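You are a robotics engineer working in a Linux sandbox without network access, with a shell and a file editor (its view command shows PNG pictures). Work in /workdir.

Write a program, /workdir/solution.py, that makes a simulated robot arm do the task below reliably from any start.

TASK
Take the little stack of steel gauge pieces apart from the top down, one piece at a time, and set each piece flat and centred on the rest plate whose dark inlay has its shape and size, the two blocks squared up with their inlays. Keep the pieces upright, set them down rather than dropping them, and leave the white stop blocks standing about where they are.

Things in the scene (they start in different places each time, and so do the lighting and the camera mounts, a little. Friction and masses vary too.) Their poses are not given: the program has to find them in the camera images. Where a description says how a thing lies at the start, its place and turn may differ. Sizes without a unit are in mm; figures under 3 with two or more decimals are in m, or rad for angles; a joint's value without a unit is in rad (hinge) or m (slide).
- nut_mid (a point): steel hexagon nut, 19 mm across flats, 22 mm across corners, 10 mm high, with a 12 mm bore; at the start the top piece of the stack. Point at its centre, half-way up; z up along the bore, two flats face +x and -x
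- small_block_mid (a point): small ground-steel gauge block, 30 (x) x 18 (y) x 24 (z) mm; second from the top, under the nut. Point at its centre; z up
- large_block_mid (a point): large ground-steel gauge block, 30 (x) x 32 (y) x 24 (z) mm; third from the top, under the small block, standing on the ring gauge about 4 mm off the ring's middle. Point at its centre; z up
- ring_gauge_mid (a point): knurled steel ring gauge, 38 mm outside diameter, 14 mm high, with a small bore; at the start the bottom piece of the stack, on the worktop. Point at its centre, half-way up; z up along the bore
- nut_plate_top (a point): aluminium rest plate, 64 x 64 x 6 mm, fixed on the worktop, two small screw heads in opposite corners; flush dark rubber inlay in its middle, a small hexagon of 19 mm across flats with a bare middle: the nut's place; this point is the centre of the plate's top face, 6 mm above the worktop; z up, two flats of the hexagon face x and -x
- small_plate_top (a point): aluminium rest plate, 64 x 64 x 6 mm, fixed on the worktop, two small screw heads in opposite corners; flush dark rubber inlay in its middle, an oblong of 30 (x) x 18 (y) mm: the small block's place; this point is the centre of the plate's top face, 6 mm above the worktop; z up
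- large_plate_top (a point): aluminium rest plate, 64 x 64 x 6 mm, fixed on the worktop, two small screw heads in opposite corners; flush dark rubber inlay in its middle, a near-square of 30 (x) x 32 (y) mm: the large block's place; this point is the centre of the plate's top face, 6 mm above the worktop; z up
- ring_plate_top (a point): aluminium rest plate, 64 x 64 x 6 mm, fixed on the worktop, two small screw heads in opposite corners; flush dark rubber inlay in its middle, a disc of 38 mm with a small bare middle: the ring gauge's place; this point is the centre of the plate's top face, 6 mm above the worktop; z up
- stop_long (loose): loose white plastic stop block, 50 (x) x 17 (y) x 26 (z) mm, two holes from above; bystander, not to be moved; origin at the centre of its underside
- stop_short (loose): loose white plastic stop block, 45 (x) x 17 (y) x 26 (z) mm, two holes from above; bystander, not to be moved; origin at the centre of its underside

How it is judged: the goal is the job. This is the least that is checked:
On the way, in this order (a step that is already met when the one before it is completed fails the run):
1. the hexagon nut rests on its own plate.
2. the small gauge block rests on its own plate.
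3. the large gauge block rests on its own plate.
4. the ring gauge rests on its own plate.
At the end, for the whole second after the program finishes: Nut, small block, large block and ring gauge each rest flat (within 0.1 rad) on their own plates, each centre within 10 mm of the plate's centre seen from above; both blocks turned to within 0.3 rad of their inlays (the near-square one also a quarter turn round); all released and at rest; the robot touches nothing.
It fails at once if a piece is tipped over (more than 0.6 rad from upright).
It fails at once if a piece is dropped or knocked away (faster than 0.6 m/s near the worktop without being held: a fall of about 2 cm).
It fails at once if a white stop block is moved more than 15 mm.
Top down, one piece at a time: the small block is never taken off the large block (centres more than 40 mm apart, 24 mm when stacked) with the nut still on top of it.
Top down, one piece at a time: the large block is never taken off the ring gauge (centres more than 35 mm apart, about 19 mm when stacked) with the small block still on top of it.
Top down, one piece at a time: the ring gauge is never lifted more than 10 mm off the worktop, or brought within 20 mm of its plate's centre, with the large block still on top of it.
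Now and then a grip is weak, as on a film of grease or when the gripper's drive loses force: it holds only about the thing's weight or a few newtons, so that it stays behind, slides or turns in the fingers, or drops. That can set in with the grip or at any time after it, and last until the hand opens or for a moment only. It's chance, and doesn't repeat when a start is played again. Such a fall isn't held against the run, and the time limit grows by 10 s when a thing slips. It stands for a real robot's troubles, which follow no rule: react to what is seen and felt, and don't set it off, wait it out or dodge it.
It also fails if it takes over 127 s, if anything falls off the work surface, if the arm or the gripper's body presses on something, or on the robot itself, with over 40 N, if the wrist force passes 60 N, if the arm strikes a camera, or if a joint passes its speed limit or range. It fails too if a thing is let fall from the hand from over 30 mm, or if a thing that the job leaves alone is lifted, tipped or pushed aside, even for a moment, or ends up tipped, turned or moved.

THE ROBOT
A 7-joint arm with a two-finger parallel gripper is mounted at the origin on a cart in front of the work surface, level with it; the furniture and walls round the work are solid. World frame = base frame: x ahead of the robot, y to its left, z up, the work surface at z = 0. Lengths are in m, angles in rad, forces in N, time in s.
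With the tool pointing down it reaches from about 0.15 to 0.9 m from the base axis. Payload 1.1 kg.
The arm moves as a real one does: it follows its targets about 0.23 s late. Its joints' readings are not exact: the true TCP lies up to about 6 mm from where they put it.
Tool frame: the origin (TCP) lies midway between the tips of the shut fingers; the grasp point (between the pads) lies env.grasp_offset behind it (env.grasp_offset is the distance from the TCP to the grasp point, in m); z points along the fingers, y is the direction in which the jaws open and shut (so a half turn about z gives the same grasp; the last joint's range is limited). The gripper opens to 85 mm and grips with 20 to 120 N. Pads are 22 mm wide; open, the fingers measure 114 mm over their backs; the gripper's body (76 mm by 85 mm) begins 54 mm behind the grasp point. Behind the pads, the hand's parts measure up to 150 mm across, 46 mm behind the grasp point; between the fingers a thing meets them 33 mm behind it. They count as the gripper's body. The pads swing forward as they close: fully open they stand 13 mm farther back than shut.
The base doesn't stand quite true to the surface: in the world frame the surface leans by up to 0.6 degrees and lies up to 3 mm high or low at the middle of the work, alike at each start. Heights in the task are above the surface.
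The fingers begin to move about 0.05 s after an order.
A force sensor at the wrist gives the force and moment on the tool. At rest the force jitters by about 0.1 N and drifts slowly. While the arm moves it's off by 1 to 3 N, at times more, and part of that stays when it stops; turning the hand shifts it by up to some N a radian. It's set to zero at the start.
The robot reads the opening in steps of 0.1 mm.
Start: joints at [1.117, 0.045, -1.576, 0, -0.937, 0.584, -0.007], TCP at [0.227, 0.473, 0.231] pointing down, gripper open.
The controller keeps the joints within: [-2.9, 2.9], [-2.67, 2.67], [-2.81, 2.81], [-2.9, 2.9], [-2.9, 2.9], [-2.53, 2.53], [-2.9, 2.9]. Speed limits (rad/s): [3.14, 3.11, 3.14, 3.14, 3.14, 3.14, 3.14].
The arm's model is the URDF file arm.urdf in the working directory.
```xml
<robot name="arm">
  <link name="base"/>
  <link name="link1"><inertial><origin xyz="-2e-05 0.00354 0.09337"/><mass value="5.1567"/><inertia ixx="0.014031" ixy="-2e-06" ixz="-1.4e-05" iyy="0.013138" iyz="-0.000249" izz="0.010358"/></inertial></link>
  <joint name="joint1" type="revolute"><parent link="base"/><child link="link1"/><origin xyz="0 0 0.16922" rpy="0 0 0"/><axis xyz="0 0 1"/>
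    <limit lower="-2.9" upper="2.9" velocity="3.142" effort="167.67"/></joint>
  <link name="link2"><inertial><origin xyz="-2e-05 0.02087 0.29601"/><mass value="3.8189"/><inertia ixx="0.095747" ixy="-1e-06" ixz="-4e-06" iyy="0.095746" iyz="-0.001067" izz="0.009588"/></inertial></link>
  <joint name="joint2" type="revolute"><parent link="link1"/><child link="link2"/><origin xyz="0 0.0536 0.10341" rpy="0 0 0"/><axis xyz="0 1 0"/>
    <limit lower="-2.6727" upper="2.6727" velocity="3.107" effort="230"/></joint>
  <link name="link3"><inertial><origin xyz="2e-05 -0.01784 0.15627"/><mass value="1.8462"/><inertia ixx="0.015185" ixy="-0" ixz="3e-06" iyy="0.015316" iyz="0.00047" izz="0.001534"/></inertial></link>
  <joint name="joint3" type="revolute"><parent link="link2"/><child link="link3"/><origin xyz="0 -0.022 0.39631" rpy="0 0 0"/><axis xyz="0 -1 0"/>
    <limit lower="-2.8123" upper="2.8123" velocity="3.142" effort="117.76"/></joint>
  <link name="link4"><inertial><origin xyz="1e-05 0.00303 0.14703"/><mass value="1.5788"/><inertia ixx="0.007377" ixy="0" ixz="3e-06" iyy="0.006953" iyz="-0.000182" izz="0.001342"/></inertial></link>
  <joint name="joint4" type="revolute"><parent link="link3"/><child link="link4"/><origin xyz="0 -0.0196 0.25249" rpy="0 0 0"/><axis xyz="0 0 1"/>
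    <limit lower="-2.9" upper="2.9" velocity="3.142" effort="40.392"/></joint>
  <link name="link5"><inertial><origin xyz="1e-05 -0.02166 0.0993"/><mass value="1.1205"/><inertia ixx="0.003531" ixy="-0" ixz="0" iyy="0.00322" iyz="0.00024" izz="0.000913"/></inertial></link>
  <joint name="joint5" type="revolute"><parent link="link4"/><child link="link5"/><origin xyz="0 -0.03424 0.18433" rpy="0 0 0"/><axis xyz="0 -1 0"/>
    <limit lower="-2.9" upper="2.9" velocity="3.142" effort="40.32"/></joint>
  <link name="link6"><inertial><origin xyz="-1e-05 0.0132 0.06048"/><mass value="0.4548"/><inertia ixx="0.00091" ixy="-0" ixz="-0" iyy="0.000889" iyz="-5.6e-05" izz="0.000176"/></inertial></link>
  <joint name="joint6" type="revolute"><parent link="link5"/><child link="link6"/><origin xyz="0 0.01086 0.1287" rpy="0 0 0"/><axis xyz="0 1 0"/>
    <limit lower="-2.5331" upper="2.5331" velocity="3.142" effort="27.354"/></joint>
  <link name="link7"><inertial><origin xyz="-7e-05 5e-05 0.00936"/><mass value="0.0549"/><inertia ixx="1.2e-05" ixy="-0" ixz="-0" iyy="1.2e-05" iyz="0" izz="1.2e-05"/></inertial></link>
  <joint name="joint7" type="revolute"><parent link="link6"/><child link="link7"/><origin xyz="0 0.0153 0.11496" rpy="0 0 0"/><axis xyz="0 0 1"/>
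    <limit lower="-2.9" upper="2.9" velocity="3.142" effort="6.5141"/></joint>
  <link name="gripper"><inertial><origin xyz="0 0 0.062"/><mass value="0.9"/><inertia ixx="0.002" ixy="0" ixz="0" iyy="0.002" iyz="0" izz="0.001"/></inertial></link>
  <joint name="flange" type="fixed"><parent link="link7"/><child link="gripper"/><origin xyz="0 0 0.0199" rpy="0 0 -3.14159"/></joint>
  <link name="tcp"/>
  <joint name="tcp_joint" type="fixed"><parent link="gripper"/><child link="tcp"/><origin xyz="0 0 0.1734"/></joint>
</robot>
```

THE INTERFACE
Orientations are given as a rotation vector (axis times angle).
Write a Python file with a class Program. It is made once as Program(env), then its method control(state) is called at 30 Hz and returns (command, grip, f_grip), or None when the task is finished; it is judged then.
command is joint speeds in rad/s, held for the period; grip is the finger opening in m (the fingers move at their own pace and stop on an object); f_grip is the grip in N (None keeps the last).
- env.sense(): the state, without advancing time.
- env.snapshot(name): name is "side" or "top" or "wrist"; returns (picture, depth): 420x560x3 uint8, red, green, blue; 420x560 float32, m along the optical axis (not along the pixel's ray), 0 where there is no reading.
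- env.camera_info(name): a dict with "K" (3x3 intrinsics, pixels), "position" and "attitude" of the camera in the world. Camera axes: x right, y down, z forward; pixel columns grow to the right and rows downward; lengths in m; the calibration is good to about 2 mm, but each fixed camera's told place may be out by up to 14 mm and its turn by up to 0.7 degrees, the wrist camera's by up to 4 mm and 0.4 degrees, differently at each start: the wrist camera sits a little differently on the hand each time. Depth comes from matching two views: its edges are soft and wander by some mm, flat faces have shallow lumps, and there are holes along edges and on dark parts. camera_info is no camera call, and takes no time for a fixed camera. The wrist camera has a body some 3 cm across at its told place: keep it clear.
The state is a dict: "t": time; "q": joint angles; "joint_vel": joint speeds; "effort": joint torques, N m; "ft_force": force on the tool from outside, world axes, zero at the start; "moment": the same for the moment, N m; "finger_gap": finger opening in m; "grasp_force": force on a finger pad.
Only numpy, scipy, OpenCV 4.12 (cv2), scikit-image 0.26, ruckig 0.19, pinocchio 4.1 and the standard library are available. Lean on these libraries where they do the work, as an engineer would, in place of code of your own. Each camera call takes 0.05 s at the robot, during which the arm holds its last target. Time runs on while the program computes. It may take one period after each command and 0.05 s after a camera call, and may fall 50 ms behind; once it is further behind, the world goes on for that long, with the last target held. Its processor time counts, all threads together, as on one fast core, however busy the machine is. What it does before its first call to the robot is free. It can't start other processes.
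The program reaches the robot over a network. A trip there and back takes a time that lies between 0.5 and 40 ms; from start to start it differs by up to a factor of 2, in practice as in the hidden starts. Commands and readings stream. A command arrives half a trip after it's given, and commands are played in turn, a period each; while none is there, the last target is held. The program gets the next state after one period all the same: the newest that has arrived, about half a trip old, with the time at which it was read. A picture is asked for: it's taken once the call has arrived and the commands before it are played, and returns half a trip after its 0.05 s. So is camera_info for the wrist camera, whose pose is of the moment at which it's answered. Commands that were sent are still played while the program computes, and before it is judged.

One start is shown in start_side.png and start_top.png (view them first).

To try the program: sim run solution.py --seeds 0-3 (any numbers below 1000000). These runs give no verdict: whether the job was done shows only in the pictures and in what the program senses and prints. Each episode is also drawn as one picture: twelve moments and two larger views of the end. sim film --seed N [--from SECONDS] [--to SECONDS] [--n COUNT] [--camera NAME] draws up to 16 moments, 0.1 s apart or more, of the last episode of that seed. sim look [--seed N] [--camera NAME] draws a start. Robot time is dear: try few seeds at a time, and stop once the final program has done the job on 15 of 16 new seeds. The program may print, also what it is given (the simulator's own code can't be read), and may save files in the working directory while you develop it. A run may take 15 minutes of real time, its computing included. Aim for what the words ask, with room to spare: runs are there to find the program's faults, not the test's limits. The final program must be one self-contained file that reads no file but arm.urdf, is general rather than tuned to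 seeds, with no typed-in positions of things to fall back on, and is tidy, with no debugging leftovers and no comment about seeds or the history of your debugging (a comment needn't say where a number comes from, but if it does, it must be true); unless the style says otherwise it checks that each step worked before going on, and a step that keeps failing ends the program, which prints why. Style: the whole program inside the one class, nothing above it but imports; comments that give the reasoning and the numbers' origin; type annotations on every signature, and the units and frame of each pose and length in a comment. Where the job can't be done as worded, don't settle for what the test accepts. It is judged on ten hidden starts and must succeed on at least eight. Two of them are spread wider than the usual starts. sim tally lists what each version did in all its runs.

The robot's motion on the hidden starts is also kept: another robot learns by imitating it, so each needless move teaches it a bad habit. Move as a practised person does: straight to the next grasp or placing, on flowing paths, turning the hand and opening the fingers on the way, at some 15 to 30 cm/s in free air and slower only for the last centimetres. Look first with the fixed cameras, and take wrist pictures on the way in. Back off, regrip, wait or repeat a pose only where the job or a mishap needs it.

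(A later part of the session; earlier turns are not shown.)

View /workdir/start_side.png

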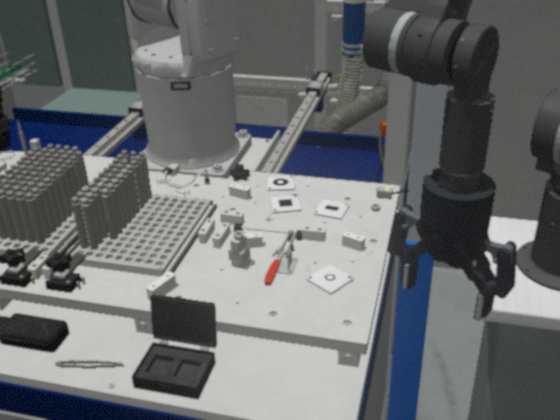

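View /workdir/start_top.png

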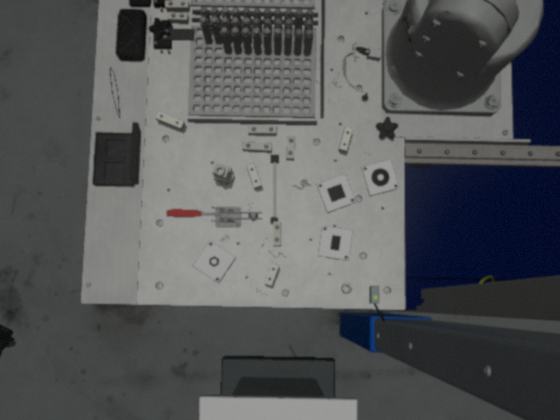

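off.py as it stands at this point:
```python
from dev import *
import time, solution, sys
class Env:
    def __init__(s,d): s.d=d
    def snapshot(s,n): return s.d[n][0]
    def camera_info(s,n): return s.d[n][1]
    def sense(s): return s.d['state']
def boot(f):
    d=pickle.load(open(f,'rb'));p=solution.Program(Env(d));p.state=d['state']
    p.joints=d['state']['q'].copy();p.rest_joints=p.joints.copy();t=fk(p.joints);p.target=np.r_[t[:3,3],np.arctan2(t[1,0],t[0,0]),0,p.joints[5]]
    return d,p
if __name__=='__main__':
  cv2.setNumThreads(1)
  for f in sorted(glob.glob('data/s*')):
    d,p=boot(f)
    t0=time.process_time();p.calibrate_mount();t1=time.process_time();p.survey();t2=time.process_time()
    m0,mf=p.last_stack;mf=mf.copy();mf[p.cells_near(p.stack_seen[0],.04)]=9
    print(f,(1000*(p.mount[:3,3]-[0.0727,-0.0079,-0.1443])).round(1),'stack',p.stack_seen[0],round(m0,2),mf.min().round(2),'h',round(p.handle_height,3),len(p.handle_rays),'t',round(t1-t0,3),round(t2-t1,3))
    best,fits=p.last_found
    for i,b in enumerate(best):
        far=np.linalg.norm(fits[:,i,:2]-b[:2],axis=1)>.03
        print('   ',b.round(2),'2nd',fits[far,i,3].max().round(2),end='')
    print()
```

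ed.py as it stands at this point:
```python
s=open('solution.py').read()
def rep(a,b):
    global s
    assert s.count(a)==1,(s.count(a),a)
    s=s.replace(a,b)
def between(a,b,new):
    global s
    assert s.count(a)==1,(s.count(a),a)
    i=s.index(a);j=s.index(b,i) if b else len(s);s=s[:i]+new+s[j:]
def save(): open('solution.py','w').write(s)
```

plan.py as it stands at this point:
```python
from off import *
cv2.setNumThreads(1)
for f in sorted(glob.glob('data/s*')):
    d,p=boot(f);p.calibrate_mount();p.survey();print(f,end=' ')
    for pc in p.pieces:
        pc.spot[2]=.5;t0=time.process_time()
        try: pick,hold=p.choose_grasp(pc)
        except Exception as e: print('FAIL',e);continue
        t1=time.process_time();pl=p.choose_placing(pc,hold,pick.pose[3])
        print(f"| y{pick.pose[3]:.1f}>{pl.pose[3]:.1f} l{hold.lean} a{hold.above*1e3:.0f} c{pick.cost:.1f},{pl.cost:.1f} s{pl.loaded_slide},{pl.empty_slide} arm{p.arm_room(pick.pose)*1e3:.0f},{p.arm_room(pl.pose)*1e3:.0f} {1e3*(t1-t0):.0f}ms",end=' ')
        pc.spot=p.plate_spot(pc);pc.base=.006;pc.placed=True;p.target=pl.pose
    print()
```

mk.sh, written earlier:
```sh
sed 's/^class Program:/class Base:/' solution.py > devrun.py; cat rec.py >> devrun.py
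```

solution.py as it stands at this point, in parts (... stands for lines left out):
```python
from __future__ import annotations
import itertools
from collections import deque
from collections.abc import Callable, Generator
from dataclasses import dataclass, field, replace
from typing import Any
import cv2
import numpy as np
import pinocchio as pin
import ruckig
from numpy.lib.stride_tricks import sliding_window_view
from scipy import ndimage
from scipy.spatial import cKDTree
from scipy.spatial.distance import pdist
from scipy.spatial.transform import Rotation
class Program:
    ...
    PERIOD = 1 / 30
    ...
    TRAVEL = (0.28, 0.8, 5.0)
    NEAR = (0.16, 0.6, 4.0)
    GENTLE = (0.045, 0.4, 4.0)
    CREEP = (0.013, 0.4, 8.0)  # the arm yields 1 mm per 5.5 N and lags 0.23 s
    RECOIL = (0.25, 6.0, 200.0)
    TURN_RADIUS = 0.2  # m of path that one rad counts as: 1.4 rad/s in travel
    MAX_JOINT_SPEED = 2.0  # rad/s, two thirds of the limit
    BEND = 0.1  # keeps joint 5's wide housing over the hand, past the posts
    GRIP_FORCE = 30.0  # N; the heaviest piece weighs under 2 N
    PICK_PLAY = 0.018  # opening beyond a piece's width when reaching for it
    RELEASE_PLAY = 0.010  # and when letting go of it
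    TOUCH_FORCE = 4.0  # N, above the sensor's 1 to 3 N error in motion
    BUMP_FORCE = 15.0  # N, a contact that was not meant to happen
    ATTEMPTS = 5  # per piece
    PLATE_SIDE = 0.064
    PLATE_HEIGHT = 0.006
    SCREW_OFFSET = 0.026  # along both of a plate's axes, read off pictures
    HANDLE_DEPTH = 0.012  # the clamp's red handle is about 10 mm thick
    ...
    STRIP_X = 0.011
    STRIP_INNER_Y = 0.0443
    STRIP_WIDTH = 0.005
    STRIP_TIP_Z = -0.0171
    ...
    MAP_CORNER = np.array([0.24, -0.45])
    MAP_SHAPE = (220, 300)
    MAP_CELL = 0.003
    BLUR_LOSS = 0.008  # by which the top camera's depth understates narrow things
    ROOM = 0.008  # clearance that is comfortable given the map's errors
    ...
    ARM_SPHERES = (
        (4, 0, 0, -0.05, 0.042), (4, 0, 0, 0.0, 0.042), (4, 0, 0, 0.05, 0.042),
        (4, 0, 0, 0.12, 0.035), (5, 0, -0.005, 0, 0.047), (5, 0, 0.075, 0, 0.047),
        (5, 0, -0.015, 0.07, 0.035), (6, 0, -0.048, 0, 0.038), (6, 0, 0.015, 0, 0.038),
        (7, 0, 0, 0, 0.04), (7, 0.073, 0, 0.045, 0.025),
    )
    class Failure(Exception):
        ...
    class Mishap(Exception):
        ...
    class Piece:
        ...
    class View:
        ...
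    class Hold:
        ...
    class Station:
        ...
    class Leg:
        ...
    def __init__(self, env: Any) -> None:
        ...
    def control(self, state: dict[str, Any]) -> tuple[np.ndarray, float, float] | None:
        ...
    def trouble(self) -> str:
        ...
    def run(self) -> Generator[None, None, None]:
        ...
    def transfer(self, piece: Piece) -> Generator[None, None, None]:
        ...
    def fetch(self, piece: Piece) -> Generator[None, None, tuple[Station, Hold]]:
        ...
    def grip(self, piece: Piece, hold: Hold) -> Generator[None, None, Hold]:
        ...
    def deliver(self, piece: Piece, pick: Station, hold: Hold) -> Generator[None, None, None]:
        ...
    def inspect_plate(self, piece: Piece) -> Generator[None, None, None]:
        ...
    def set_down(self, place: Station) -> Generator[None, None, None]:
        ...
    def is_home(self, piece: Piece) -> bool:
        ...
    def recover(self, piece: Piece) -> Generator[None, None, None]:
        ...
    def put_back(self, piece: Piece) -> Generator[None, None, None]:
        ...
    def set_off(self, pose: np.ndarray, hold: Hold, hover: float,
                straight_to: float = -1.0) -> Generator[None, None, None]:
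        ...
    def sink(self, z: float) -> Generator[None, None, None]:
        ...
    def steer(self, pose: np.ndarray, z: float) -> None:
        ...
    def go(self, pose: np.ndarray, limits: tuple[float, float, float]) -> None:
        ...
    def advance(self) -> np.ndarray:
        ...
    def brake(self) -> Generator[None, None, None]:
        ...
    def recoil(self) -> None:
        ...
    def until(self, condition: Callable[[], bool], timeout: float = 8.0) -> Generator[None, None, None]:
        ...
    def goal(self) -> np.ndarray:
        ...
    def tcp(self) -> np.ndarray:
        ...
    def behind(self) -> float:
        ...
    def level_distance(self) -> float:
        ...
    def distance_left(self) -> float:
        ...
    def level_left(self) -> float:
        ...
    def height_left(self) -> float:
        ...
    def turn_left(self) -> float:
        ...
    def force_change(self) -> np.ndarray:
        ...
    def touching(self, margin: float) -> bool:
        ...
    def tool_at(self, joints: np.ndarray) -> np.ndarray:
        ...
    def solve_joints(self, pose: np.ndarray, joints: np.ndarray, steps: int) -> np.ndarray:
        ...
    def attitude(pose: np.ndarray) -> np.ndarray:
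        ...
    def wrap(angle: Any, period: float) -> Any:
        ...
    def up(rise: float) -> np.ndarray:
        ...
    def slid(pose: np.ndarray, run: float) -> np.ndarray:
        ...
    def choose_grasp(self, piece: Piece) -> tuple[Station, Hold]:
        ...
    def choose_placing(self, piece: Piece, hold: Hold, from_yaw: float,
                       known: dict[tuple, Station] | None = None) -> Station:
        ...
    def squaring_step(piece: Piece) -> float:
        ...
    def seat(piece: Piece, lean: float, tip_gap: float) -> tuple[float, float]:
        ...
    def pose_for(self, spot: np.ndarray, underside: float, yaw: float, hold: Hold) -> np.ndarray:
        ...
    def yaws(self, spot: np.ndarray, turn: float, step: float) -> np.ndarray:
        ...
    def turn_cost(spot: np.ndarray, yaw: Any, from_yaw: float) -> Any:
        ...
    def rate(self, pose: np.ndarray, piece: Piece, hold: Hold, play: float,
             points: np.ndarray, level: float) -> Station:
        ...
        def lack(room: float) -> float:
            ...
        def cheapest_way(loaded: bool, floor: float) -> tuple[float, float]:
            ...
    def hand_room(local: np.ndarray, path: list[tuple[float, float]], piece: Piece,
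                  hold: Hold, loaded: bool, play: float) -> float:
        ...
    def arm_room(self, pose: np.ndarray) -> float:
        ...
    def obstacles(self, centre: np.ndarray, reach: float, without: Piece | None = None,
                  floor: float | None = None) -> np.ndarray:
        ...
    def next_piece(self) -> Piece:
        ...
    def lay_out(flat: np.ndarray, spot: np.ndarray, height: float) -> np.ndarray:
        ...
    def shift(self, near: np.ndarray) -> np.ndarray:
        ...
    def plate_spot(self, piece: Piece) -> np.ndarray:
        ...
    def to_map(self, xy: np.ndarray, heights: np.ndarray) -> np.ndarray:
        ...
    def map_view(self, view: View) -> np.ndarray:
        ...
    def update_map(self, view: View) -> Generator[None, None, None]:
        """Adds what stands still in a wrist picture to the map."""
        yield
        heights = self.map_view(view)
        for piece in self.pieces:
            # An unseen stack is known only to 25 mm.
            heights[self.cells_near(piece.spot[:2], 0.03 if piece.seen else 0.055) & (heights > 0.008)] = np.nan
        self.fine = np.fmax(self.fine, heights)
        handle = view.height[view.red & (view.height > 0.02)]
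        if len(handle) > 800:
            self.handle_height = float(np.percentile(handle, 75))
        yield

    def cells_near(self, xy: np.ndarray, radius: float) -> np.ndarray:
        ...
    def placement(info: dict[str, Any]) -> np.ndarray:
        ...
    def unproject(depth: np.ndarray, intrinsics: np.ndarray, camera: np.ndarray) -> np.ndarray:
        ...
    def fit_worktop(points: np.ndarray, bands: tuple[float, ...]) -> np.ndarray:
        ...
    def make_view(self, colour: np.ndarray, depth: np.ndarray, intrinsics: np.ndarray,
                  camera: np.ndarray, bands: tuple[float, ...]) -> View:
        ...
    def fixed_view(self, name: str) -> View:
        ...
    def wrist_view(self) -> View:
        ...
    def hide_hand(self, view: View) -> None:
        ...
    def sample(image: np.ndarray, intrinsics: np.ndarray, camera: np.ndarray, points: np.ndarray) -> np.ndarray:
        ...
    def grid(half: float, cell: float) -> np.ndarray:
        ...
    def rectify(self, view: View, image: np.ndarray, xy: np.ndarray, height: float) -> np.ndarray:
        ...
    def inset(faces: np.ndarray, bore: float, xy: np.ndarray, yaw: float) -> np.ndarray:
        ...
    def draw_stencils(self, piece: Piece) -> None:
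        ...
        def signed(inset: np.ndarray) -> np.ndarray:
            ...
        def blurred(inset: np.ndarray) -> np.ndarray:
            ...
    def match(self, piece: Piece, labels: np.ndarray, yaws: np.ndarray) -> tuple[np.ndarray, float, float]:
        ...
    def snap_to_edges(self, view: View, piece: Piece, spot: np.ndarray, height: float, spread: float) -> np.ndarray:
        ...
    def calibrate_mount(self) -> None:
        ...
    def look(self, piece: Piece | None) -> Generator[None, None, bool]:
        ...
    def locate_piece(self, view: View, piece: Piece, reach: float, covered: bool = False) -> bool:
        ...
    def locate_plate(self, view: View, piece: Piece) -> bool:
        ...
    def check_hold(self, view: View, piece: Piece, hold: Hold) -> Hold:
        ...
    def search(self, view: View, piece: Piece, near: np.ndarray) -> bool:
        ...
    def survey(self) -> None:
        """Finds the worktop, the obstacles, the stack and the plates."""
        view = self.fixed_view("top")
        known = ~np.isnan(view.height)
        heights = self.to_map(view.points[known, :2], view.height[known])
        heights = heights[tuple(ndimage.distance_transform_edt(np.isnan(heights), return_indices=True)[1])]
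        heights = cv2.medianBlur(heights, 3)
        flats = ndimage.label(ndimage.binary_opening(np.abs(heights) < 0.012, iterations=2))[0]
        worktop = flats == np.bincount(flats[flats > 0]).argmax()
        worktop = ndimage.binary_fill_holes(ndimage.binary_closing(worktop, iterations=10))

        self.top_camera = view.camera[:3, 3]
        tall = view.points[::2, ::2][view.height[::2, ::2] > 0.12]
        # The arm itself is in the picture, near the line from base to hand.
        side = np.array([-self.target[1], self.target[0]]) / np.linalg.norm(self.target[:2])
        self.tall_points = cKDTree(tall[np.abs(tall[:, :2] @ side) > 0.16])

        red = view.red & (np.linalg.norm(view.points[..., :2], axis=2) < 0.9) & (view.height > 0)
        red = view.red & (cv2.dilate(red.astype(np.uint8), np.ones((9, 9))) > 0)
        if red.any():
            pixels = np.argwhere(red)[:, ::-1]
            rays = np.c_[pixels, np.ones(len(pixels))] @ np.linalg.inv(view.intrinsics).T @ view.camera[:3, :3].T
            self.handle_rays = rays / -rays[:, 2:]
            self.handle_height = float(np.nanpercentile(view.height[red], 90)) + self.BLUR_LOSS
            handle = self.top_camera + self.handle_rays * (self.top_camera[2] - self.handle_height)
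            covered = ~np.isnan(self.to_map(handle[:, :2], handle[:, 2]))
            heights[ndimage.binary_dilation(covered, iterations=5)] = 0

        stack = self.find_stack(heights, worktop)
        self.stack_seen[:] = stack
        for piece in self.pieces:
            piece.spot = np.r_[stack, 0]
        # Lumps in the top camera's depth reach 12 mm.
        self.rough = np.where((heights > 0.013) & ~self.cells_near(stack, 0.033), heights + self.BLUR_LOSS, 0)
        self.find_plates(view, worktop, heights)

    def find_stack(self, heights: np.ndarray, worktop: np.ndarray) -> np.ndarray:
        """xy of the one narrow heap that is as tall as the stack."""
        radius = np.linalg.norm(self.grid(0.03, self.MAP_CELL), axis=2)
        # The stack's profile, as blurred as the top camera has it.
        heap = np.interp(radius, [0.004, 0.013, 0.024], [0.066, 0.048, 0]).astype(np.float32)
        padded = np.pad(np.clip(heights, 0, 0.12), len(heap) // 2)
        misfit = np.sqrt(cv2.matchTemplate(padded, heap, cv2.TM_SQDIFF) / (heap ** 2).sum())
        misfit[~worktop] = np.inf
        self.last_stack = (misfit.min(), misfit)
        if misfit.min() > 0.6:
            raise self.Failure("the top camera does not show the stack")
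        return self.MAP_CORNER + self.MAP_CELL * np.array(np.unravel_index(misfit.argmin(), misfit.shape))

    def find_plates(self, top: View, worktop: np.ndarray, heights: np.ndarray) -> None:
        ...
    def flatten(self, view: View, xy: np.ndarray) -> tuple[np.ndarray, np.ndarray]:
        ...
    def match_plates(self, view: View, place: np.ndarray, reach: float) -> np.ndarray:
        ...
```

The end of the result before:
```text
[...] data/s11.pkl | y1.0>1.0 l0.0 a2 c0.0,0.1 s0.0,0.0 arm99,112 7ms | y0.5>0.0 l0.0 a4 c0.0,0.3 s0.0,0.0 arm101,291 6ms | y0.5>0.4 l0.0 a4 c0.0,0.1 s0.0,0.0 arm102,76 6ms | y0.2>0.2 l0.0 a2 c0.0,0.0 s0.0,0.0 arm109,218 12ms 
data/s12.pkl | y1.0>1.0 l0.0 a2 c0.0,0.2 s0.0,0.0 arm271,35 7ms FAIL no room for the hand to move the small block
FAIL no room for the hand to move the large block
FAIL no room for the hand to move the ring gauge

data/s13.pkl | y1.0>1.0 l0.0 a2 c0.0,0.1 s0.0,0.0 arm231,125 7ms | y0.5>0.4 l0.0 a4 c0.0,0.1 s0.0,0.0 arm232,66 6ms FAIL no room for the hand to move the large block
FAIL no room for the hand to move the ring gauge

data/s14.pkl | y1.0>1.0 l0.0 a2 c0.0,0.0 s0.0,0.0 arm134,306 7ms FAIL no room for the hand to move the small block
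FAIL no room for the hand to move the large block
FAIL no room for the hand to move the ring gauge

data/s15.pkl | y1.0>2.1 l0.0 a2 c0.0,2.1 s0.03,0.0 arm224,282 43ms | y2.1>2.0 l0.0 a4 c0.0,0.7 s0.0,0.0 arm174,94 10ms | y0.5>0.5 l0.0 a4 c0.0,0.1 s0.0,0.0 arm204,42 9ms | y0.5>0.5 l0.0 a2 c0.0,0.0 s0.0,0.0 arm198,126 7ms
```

```bash
cd /workdir; cat > rough.py <<'E'
from off import *
o=[]
for f in sorted(glob.glob('data/s*')):
    d,p=boot(f);p.calibrate_mount();p.survey()
    a=col(p.rough,0,.07)
    for xy in [k.rough_plate[:2] for k in p.pieces]+[p.stack_seen[0]]:
        c=((xy-p.MAP_CORNER)/.003).astype(int);cv2.circle(a,(int(c[1]),int(c[0])),10,(255,255,255))
    o.append(cv2.resize(a[20:180,50:260][::-1,::-1],None,fx=2,fy=2,interpolation=0))
cv2.imwrite('pics/a.png',np.vstack([np.hstack(o[i:i+4]) for i in range(0,16,4)]))
E
python rough.py
```

View /workdir/pics/a.png

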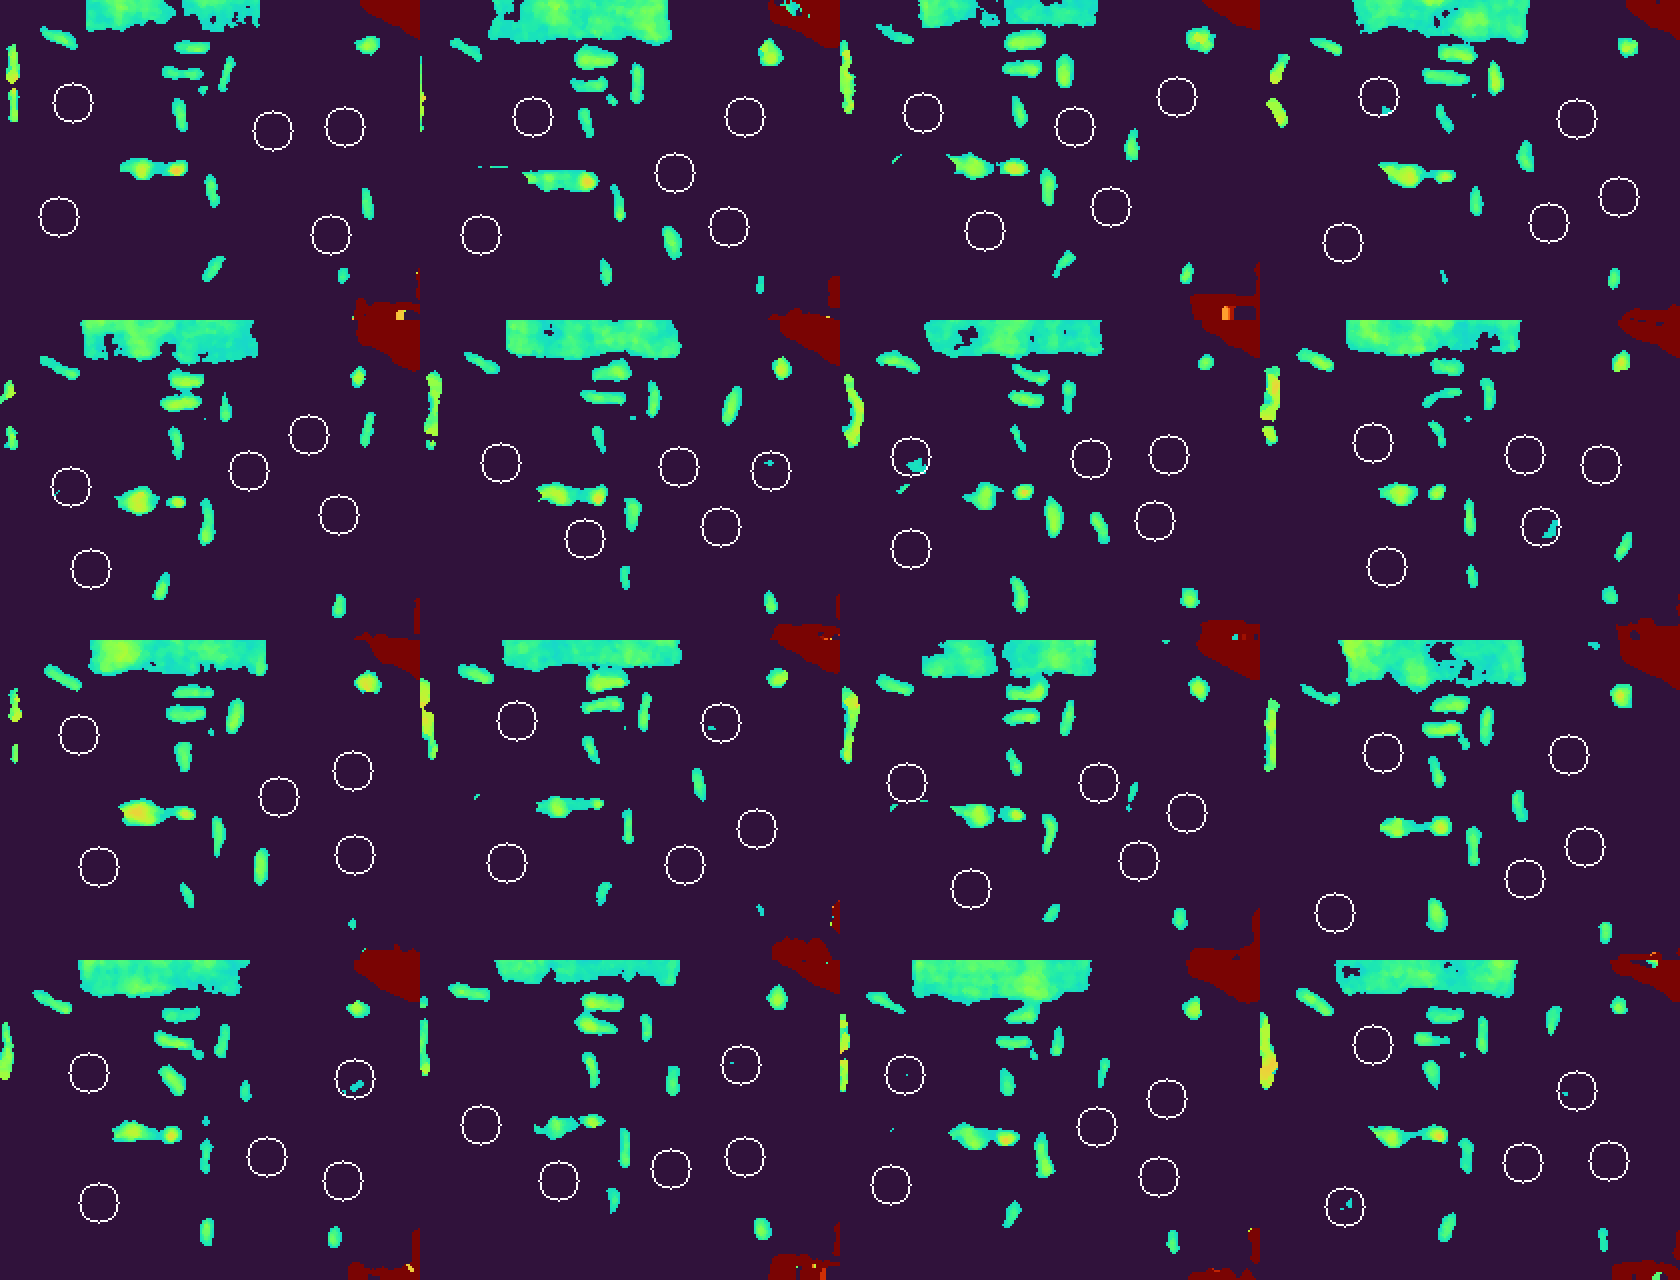

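```bash
cd /workdir; python - <<'E'
from ed import *
between("        # Lumps in the top camera's depth reach 12 mm.","    def find_stack",'''        self.find_plates(view, worktop, heights)
        # Lumps in the top camera's depth reach 10 mm, and more on the plates.
        heights[self.cells_near(stack, 0.033) | (heights < 0.011)] = -self.BLUR_LOSS
        for piece in self.pieces:
            heights[self.cells_near(piece.rough_plate[:2], 0.04) & (heights < 0.02)] = -self.BLUR_LOSS
        self.rough = heights + self.BLUR_LOSS

''')
rep("covered, iterations=5","covered, iterations=7")
rep("""        self.fine = np.fmax""","""            # A plate is bare but for the odd curl of swarf.
            heights[self.cells_near(self.plate_spot(piece)[:2], 0.035) & (heights > 0.008) & (heights < 0.016)] = 0
        self.fine = np.fmax""")
save()
E
OMP_NUM_THREADS=1 OPENBLAS_NUM_THREADS=1 python plan.py; sh mk.sh; sim run devrun.py --seeds 1
```

```text
data/s00.pkl | y1.0>1.0 l0.0 a2 c0.0,0.1 s0.0,0.0 arm43,72 8ms | y0.5>-0.7 l0.0 a4 c0.0,0.7 s0.0,0.0 arm30,240 7ms | y-1.1>-2.0 l0.0 a4 c0.0,0.7 s0.0,0.0 arm43,130 10ms | y-1.9>-1.3 l0.0 a2 c0.0,0.5 s0.0,0.0 arm44,311 20ms 
data/s01.pkl | y1.0>1.0 l0.0 a2 c0.0,0.1 s0.0,0.0 arm258,96 10ms | y0.5>-0.0 l0.0 a4 c0.0,0.3 s0.0,0.0 arm249,287 10ms | y0.5>0.0 l0.0 a4 c0.0,0.3 s0.0,0.0 arm240,65 10ms | y-0.0>-0.0 l0.0 a2 c0.0,0.0 s0.0,0.0 arm235,129 12ms 
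data/s02.pkl | y1.0>1.0 l0.0 a2 c0.0,0.1 s0.0,0.0 arm166,114 7ms | y0.5>-0.4 l0.0 a4 c0.0,0.4 s0.0,0.0 arm166,95 6ms | y0.5>0.1 l0.0 a4 c0.0,0.2 s0.0,0.0 arm167,236 10ms | y0.2>0.2 l0.0 a2 c0.0,0.0 s0.0,0.0 arm168,259 7ms 
data/s03.pkl | y1.0>1.0 l0.0 a2 c0.0,0.1 s0.0,0.0 arm111,220 6ms | y0.5>-0.0 l0.0 a4 c0.0,0.3 s0.0,0.0 arm112,299 6ms | y0.5>0.5 l0.0 a4 c0.0,0.1 s0.0,0.0 arm114,50 6ms | y0.5>0.5 l0.0 a2 c0.0,0.0 s0.0,0.0 arm115,91 7ms 
data/s04.pkl | y1.0>1.0 l0.0 a2 c0.0,0.2 s0.0,0.0 arm148,57 10ms | y0.5>-0.0 l0.0 a4 c0.0,0.3 s0.0,0.0 arm147,100 8ms | y0.5>-0.1 l0.0 a4 c0.0,9.9 s0.03,0.0 arm148,306 52ms | y-0.0>-0.0 l0.0 a2 c0.0,0.0 s0.0,0.0 arm148,270 10ms 
data/s05.pkl | y1.0>1.0 l0.0 a2 c0.0,0.1 s0.0,0.0 arm217,96 7ms | y0.5>-0.3 l0.0 a4 c0.0,0.4 s0.0,0.0 arm217,281 7ms | y0.5>0.4 l0.0 a4 c0.0,0.1 s0.0,0.0 arm218,147 6ms | y0.2>0.2 l0.0 a2 c0.0,0.0 s0.0,0.0 arm218,66 11ms 
data/s06.pkl | y1.0>1.0 l0.0 a2 c0.0,0.1 s0.0,0.0 arm300,95 6ms | y0.5>0.4 l0.0 a4 c0.0,0.1 s0.0,0.0 arm301,86 6ms | y0.5>0.4 l0.0 a4 c0.0,0.1 s0.0,0.0 arm304,163 7ms | y0.5>0.5 l0.0 a2 c0.0,0.0 s0.0,0.0 arm306,330 8ms 
data/s07.pkl | y1.0>1.0 l0.0 a2 c0.0,0.1 s0.0,0.0 arm272,143 9ms | y0.5>-0.3 l0.0 a4 c0.0,0.4 s0.0,0.0 arm263,74 8ms | y0.5>0.1 l0.0 a4 c0.0,0.2 s0.0,0.0 arm255,256 10ms | y0.2>0.2 l0.0 a2 c0.0,0.0 s0.0,0.0 arm250,117 7ms 
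data/s08.pkl | y1.0>1.0 l0.0 a2 c0.0,0.0 s0.0,0.0 arm278,234 7ms | y0.5>-0.3 l0.0 a4 c0.0,0.4 s0.0,0.0 arm279,44 6ms | y0.5>-0.1 l0.0 a4 c0.0,0.3 s0.0,0.0 arm281,82 10ms | y-0.0>-0.0 l0.0 a2 c0.0,0.0 s0.0,0.0 arm283,137 7ms 
data/s09.pkl | y1.0>1.0 l0.0 a2 c0.0,0.1 s0.0,0.0 arm224,87 7ms | y0.5>-0.5 l0.0 a4 c0.0,0.5 s0.0,0.0 arm214,92 7ms | y-1.1>-1.2 l0.0 a4 c0.0,0.1 s0.0,0.0 arm204,55 10ms | y-1.1>-1.1 l0.0 a2 c0.0,0.2 s0.0,0.0 arm199,281 21ms 
data/s10.pkl | y1.0>1.0 l0.0 a2 c0.0,0.2 s0.0,0.0 arm139,57 7ms | y0.5>-0.3 l0.0 a4 c0.0,0.4 s0.0,0.0 arm139,318 6ms | y0.5>0.5 l0.0 a4 c0.0,0.0 s0.0,0.0 arm140,241 6ms | y0.5>0.5 l0.0 a2 c0.0,0.0 s0.0,0.0 arm141,71 7ms 
data/s11.pkl | y1.0>1.0 l0.0 a2 c0.0,0.1 s0.0,0.0 arm99,112 7ms | y0.5>0.0 l0.0 a4 c0.0,0.3 s0.0,0.0 arm101,291 6ms | y0.5>0.4 l0.0 a4 c0.0,0.1 s0.0,0.0 arm102,76 6ms | y0.2>0.2 l0.0 a2 c0.0,0.0 s0.0,0.0 arm109,218 11ms 
data/s12.pkl | y1.0>1.0 l0.0 a2 c0.0,0.2 s0.0,0.0 arm271,35 7ms | y0.5>-0.0 l0.0 a4 c0.0,0.3 s0.0,0.0 arm262,70 7ms | y0.5>-0.0 l0.0 a4 c0.0,0.3 s0.0,0.0 arm254,119 7ms | y-0.0>-0.0 l0.0 a2 c0.0,0.0 s0.0,0.0 arm250,263 7ms 
data/s13.pkl | y1.0>1.0 l0.0 a2 c0.0,0.1 s0.0,0.0 arm231,125 7ms | y0.5>0.4 l0.0 a4 c0.0,0.1 s0.0,0.0 arm232,66 6ms | y0.5>-0.1 l0.0 a4 c0.0,0.3 s0.0,0.0 arm233,102 6ms | y0.2>1.3 l0.0 a2 c0.0,1.1 s0.03,0.0 arm234,313 45ms 
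data/s14.pkl | y1.0>1.0 l0.0 a2 c0.0,0.0 s0.0,0.0 arm134,306 7ms | y0.5>-0.5 l0.0 a4 c0.0,0.6 s0.0,0.0 arm134,250 6ms | y-1.1>-1.6 l0.0 a4 c0.0,0.4 s0.0,0.0 arm133,62 10ms | y-1.6>-1.6 l0.0 a2 c0.0,0.1 s0.0,0.0 arm134,80 14ms 
data/s15.pkl | y1.0>1.0 l0.0 a2 c0.0,0.0 s0.0,0.0 arm224,282 7ms | y0.5>0.4 l0.0 a4 c0.0,0.1 s0.0,0.0 arm214,94 6ms | y0.5>0.5 l0.0 a4 c0.0,0.1 s0.0,0.0 arm204,42 6ms | y0.5>0.5 l0.0 a2 c0.0,0.0 s0.0,0.0 arm198,126 6ms 
seed 1: stopped at 12.60 s: the arm or the gripper's body pressed on something with over 40 N (arm wrist1 on door_post_c0) (12.6 s, 0.25 s of it while the program computed)
  peaks (forces smoothed over 0.04 s; joint_speed as a share of its limit): {'wrist_N': 10.01, 'joint_speed': 0.33}
  printed:
    1.68 piece nut False [0.6   0.156 0.   ] d [0. 0. 0.] [0. 0.] lev 0.0
    1.76  plate small block True d [ 10.   -17.5    0.06] [0.99 0.95] lev -0.0032
    2.23 piece nut True [0.6115 0.137  0.8552] d [ 11.5  -19.     0.86] [1.   0.87] lev -0.0044
    2.31 piece small block True [0.612  0.137  0.6545] d [ 0.5  0.  -0.2] [0.54 0.92] lev -0.0044
    2.74 piece nut True [0.614  0.14   0.8465] d [ 2.5   3.   -0.01] [0.97 0.91] lev -0.0049
    2.83 piece small block True [0.6125 0.1365 0.6895] d [ 0.5  -0.5   0.04] [0.48 0.88] lev -0.0049
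    3.13 piece nut True [0.612  0.138  0.8552] d [-2.   -2.    0.01] [1.   0.78] lev -0.0047
    4.32 GRIP nut 0.0177 lean 0.0 yaw 0.3316 off [1.1 0.3 1.6] [-0.5 -0.2  7.2]
    6.12 hold (np.float64(0.0), array([-0.8, -1.6]), 194)
    6.20  plate nut True d [0. 1. 0.] [0.99 0.97] lev -0.006
    7.63 DOWN [ 0.9 -0.2  1.3] yaw 0.3316 cost 0.03 0.0 0.0
    8.03 piece nut False [ 0.6132 -0.1727 -2.2864] d [0. 0. 0.] [ 0.69 -1.  ] lev -0.006 ERR [ 0.   0.  -5.3]
    nut, attempt 1: it does not sit properly on its plate
    10.44 piece nut True [ 0.3743 -0.1342  0.9599] d [-1.   -1.    0.96] [0.99 0.77] lev -0.0054
    10.44 piece nut False [0.4095 0.0381 0.    ] d [0. 0. 0.] [ 1. -1.] lev -0.006
    10.44 piece nut False [0.5095 0.0157 0.    ] d [0. 0. 0.] [ 1. -1.] lev -0.006
    10.44 piece nut False [ 0.7215 -0.0591  0.    ] d [0. 0. 0.] [ 1.   -0.39] lev -0.006 ERR [108.25 113.65  -3.01]
    10.44  plate nut False d [0. 0. 0.] [ 0.76 -1.  ] lev -0.006
    12.04 piece nut True [ 0.3773 -0.1332  0.9512] d [ 3.    1.   -0.01] [0.99 0.92] lev -0.0036
    12.12  plate large block True d [1.5  0.   3.08] [1.   0.97] lev -0.004
    12.26 piece nut True [ 0.3733 -0.1352  0.9512] d [-4. -2.  0.] [1.   0.94] lev -0.0034
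seed 1 drawn, picture: /workdir/pics/film_21_1.png
1 run
```

```bash
cd /workdir; sim film --seed 1 --from 3.5 --to 10.5 --n 12 --camera wrist
```

View /workdir/pics/film_21_1.png

View /workdir/pics/part_2_1.png

```text
picture: /workdir/pics/part_2_1.png
```

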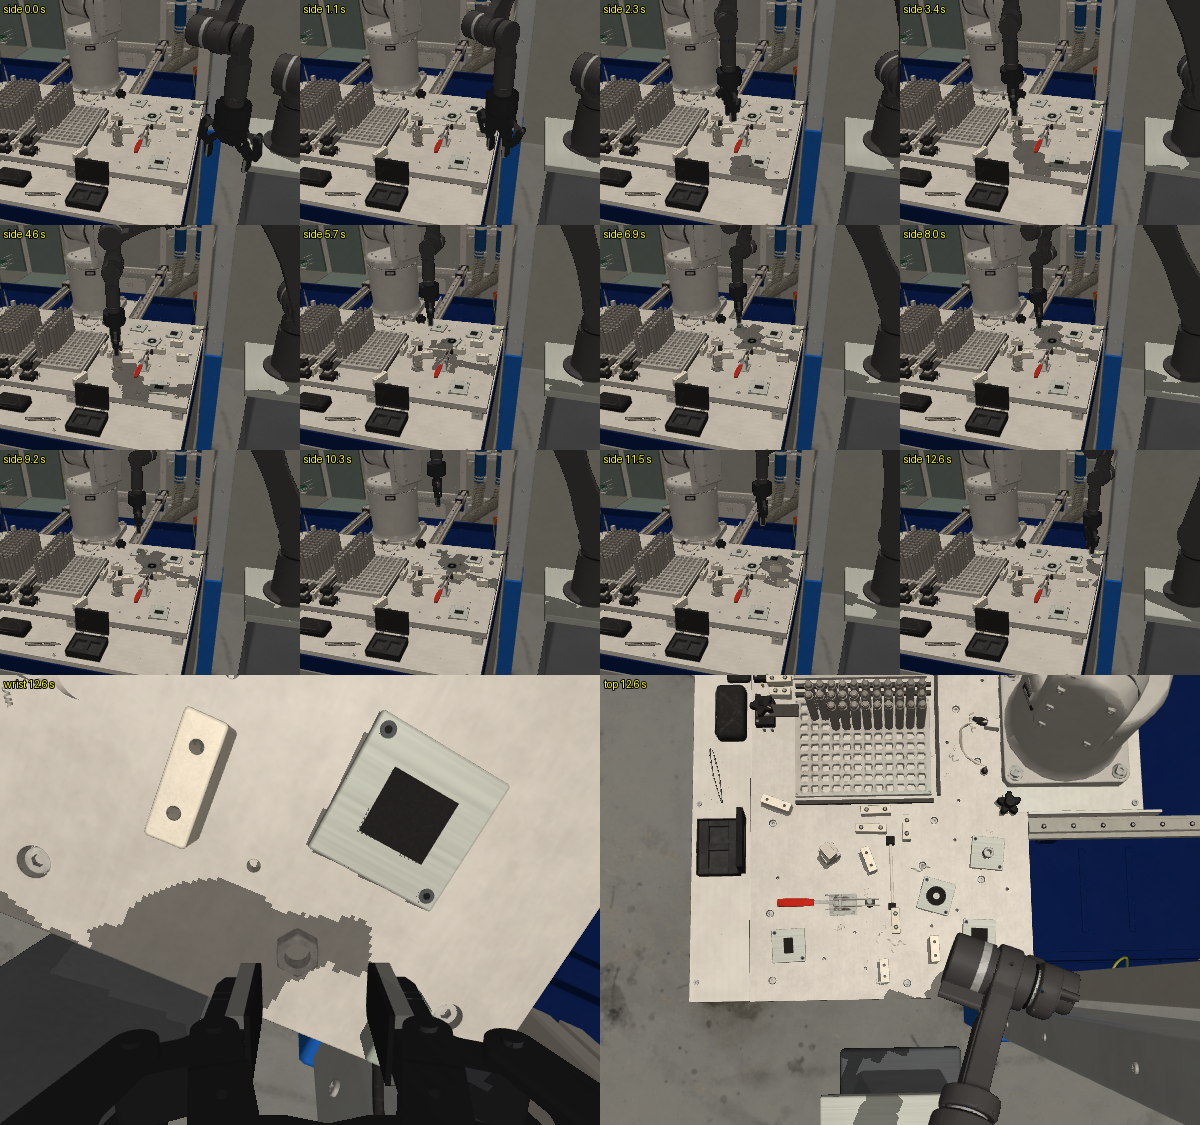

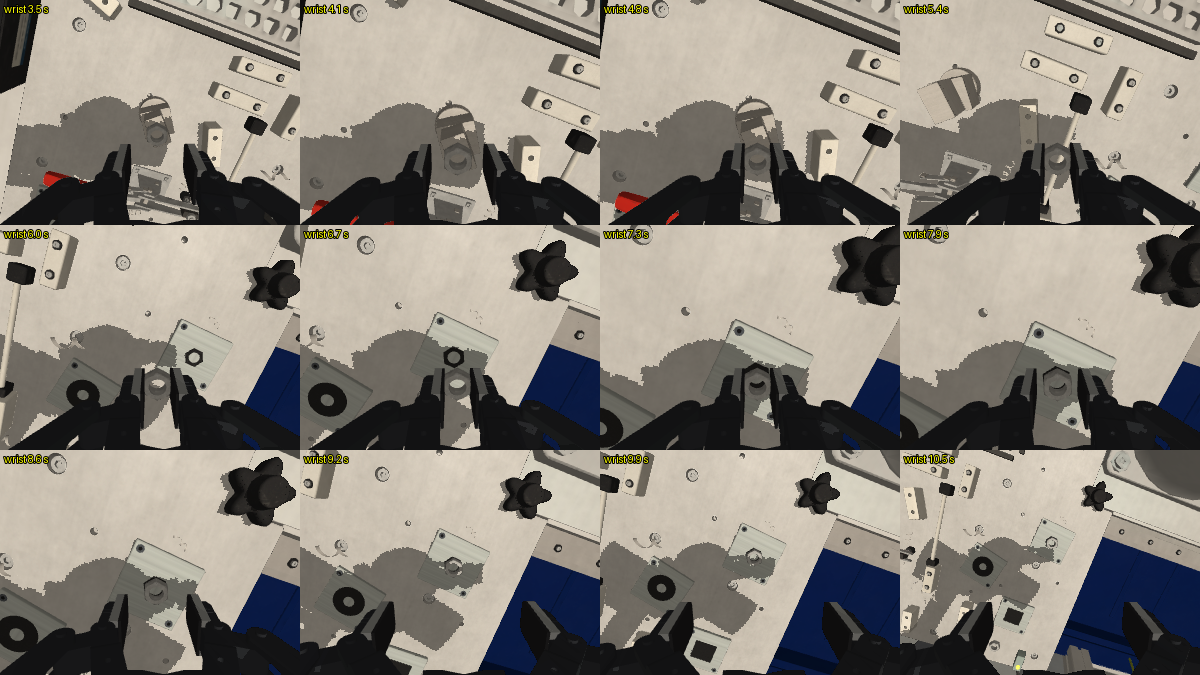

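```bash
cd /workdir; cat > sph.py <<'E'
from off import *
d,p=boot('data/s01.pkl');p.calibrate_mount();p.survey()
p.stack_seen[1]=p.stack_seen[0]+[.011,-.018]
im=cv2.imread('pics/film_21_1.png')[675:,600:];im=cv2.resize(im,(1680,1260),interpolation=cv2.INTER_CUBIC);im=cv2.convertScaleAbs(im,alpha=2)
pose=np.array([.376,-.134,.045,.43,0,.1]);print(p.arm_room(pose))
ci=d['top'][1];t=T(ci);t[:2,3]+=[.011,-.018];K=ci['K']
for j,*c,r in p.ARM_SPHERES:
    w=p.data.oMi[j].act(np.array(c,float));q=(w-t[:3,3])@t[:3,:3];u=K@q/q[2]
    print(j,w,p.tall_points.query(w-[.011,-.018,0])[0]-r)
    cv2.circle(im,(int(u[0]*3),int(u[1]*3)),int(3*r*K[0,0]/q[2]),[(0,0,255),(0,255,0),(255,0,0),(0,255,255)][j-4])
cv2.imwrite('pics/a.png',im[600:,800:1500])
P=p.tall_points.data+[.011,-.018,0];P=P[(P[:,0]<.42)&(P[:,1]<0)&(P[:,1]>-.35)&(P[:,2]>.3)&(P[:,2]<.6)]
print(np.unique((P[:,:2]/.005).round(),axis=0).T*5)
E
python sph.py
```

View /workdir/pics/a.png

```text
0.013648818354039423
4 [ 0.1681 -0.049   0.5819] 0.13830632319586295
4 [ 0.2105 -0.0646  0.5605] 0.10721998813154826
4 [ 0.2529 -0.0801  0.539 ] 0.086440153124967
4 [ 0.3122 -0.1019  0.5089] 0.07151570730958652
5 [ 0.3532 -0.1588  0.4813] 0.024696215667088572
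5 [ 0.3808 -0.0837  0.4813] 0.10222961442696966
5 [ 0.3563 -0.1706  0.4117] 0.03159232839778514
6 [ 0.3542 -0.1934  0.3533] 0.013648818354039423
6 [ 0.3759 -0.1343  0.3533] 0.06768146557721563
7 [ 0.376  -0.134   0.2383] 0.0660609896140362
7 [ 0.3096 -0.1644  0.1933] 0.02390002637635301
[[ 240.  240.  245.  245.  245.  250.  250.  255.  255.  255.  260.  260.  265.  265.  270.  270.  270.  275.  275.  275.  280.  280.  280.  285.  285.  285.
   290.  290.  290.  295.  295.  295.  300.  300.  305.  305.  310.  310.  310.  310.  310.  310.  310.  310.  310.  310.  310.  310.  310.  310.  315.  315.
   315.  315.  315.  315.  315.  325.  330.  330.  330.  330.  330.  335.  335.  335.  340.  340.  345.  345.  350.  350.  355.  355.  360.  360.  365.  365.
   370.  370.  370.  375.  375.  375.  375.  375.  375.  380.  380.]
 [-220. -215. -220. -215. -210. -215. -210. -215. -210. -205. -210. -205. -210. -205. -215. -210. -205. -215. -210. -205. -215. -210. -205. -215. -210. -205.
  -215. -210. -205. -215. -210. -205. -215. -210. -215. -210. -305. -290. -270. -265. -260. -255. -250. -245. -240. -235. -230. -225. -220. -215. -300. -285.
  -280. -240. -235. -230. -225. -340. -330. -320. -315. -310. -305. -315. -310. -305. -310. -305. -310. -305. -310. -305. -310. -305. -310. -305. -310. -305.
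  -315. -310. -305. -340. -335. -325. -320. -315. -310. -350. -340.]]
```

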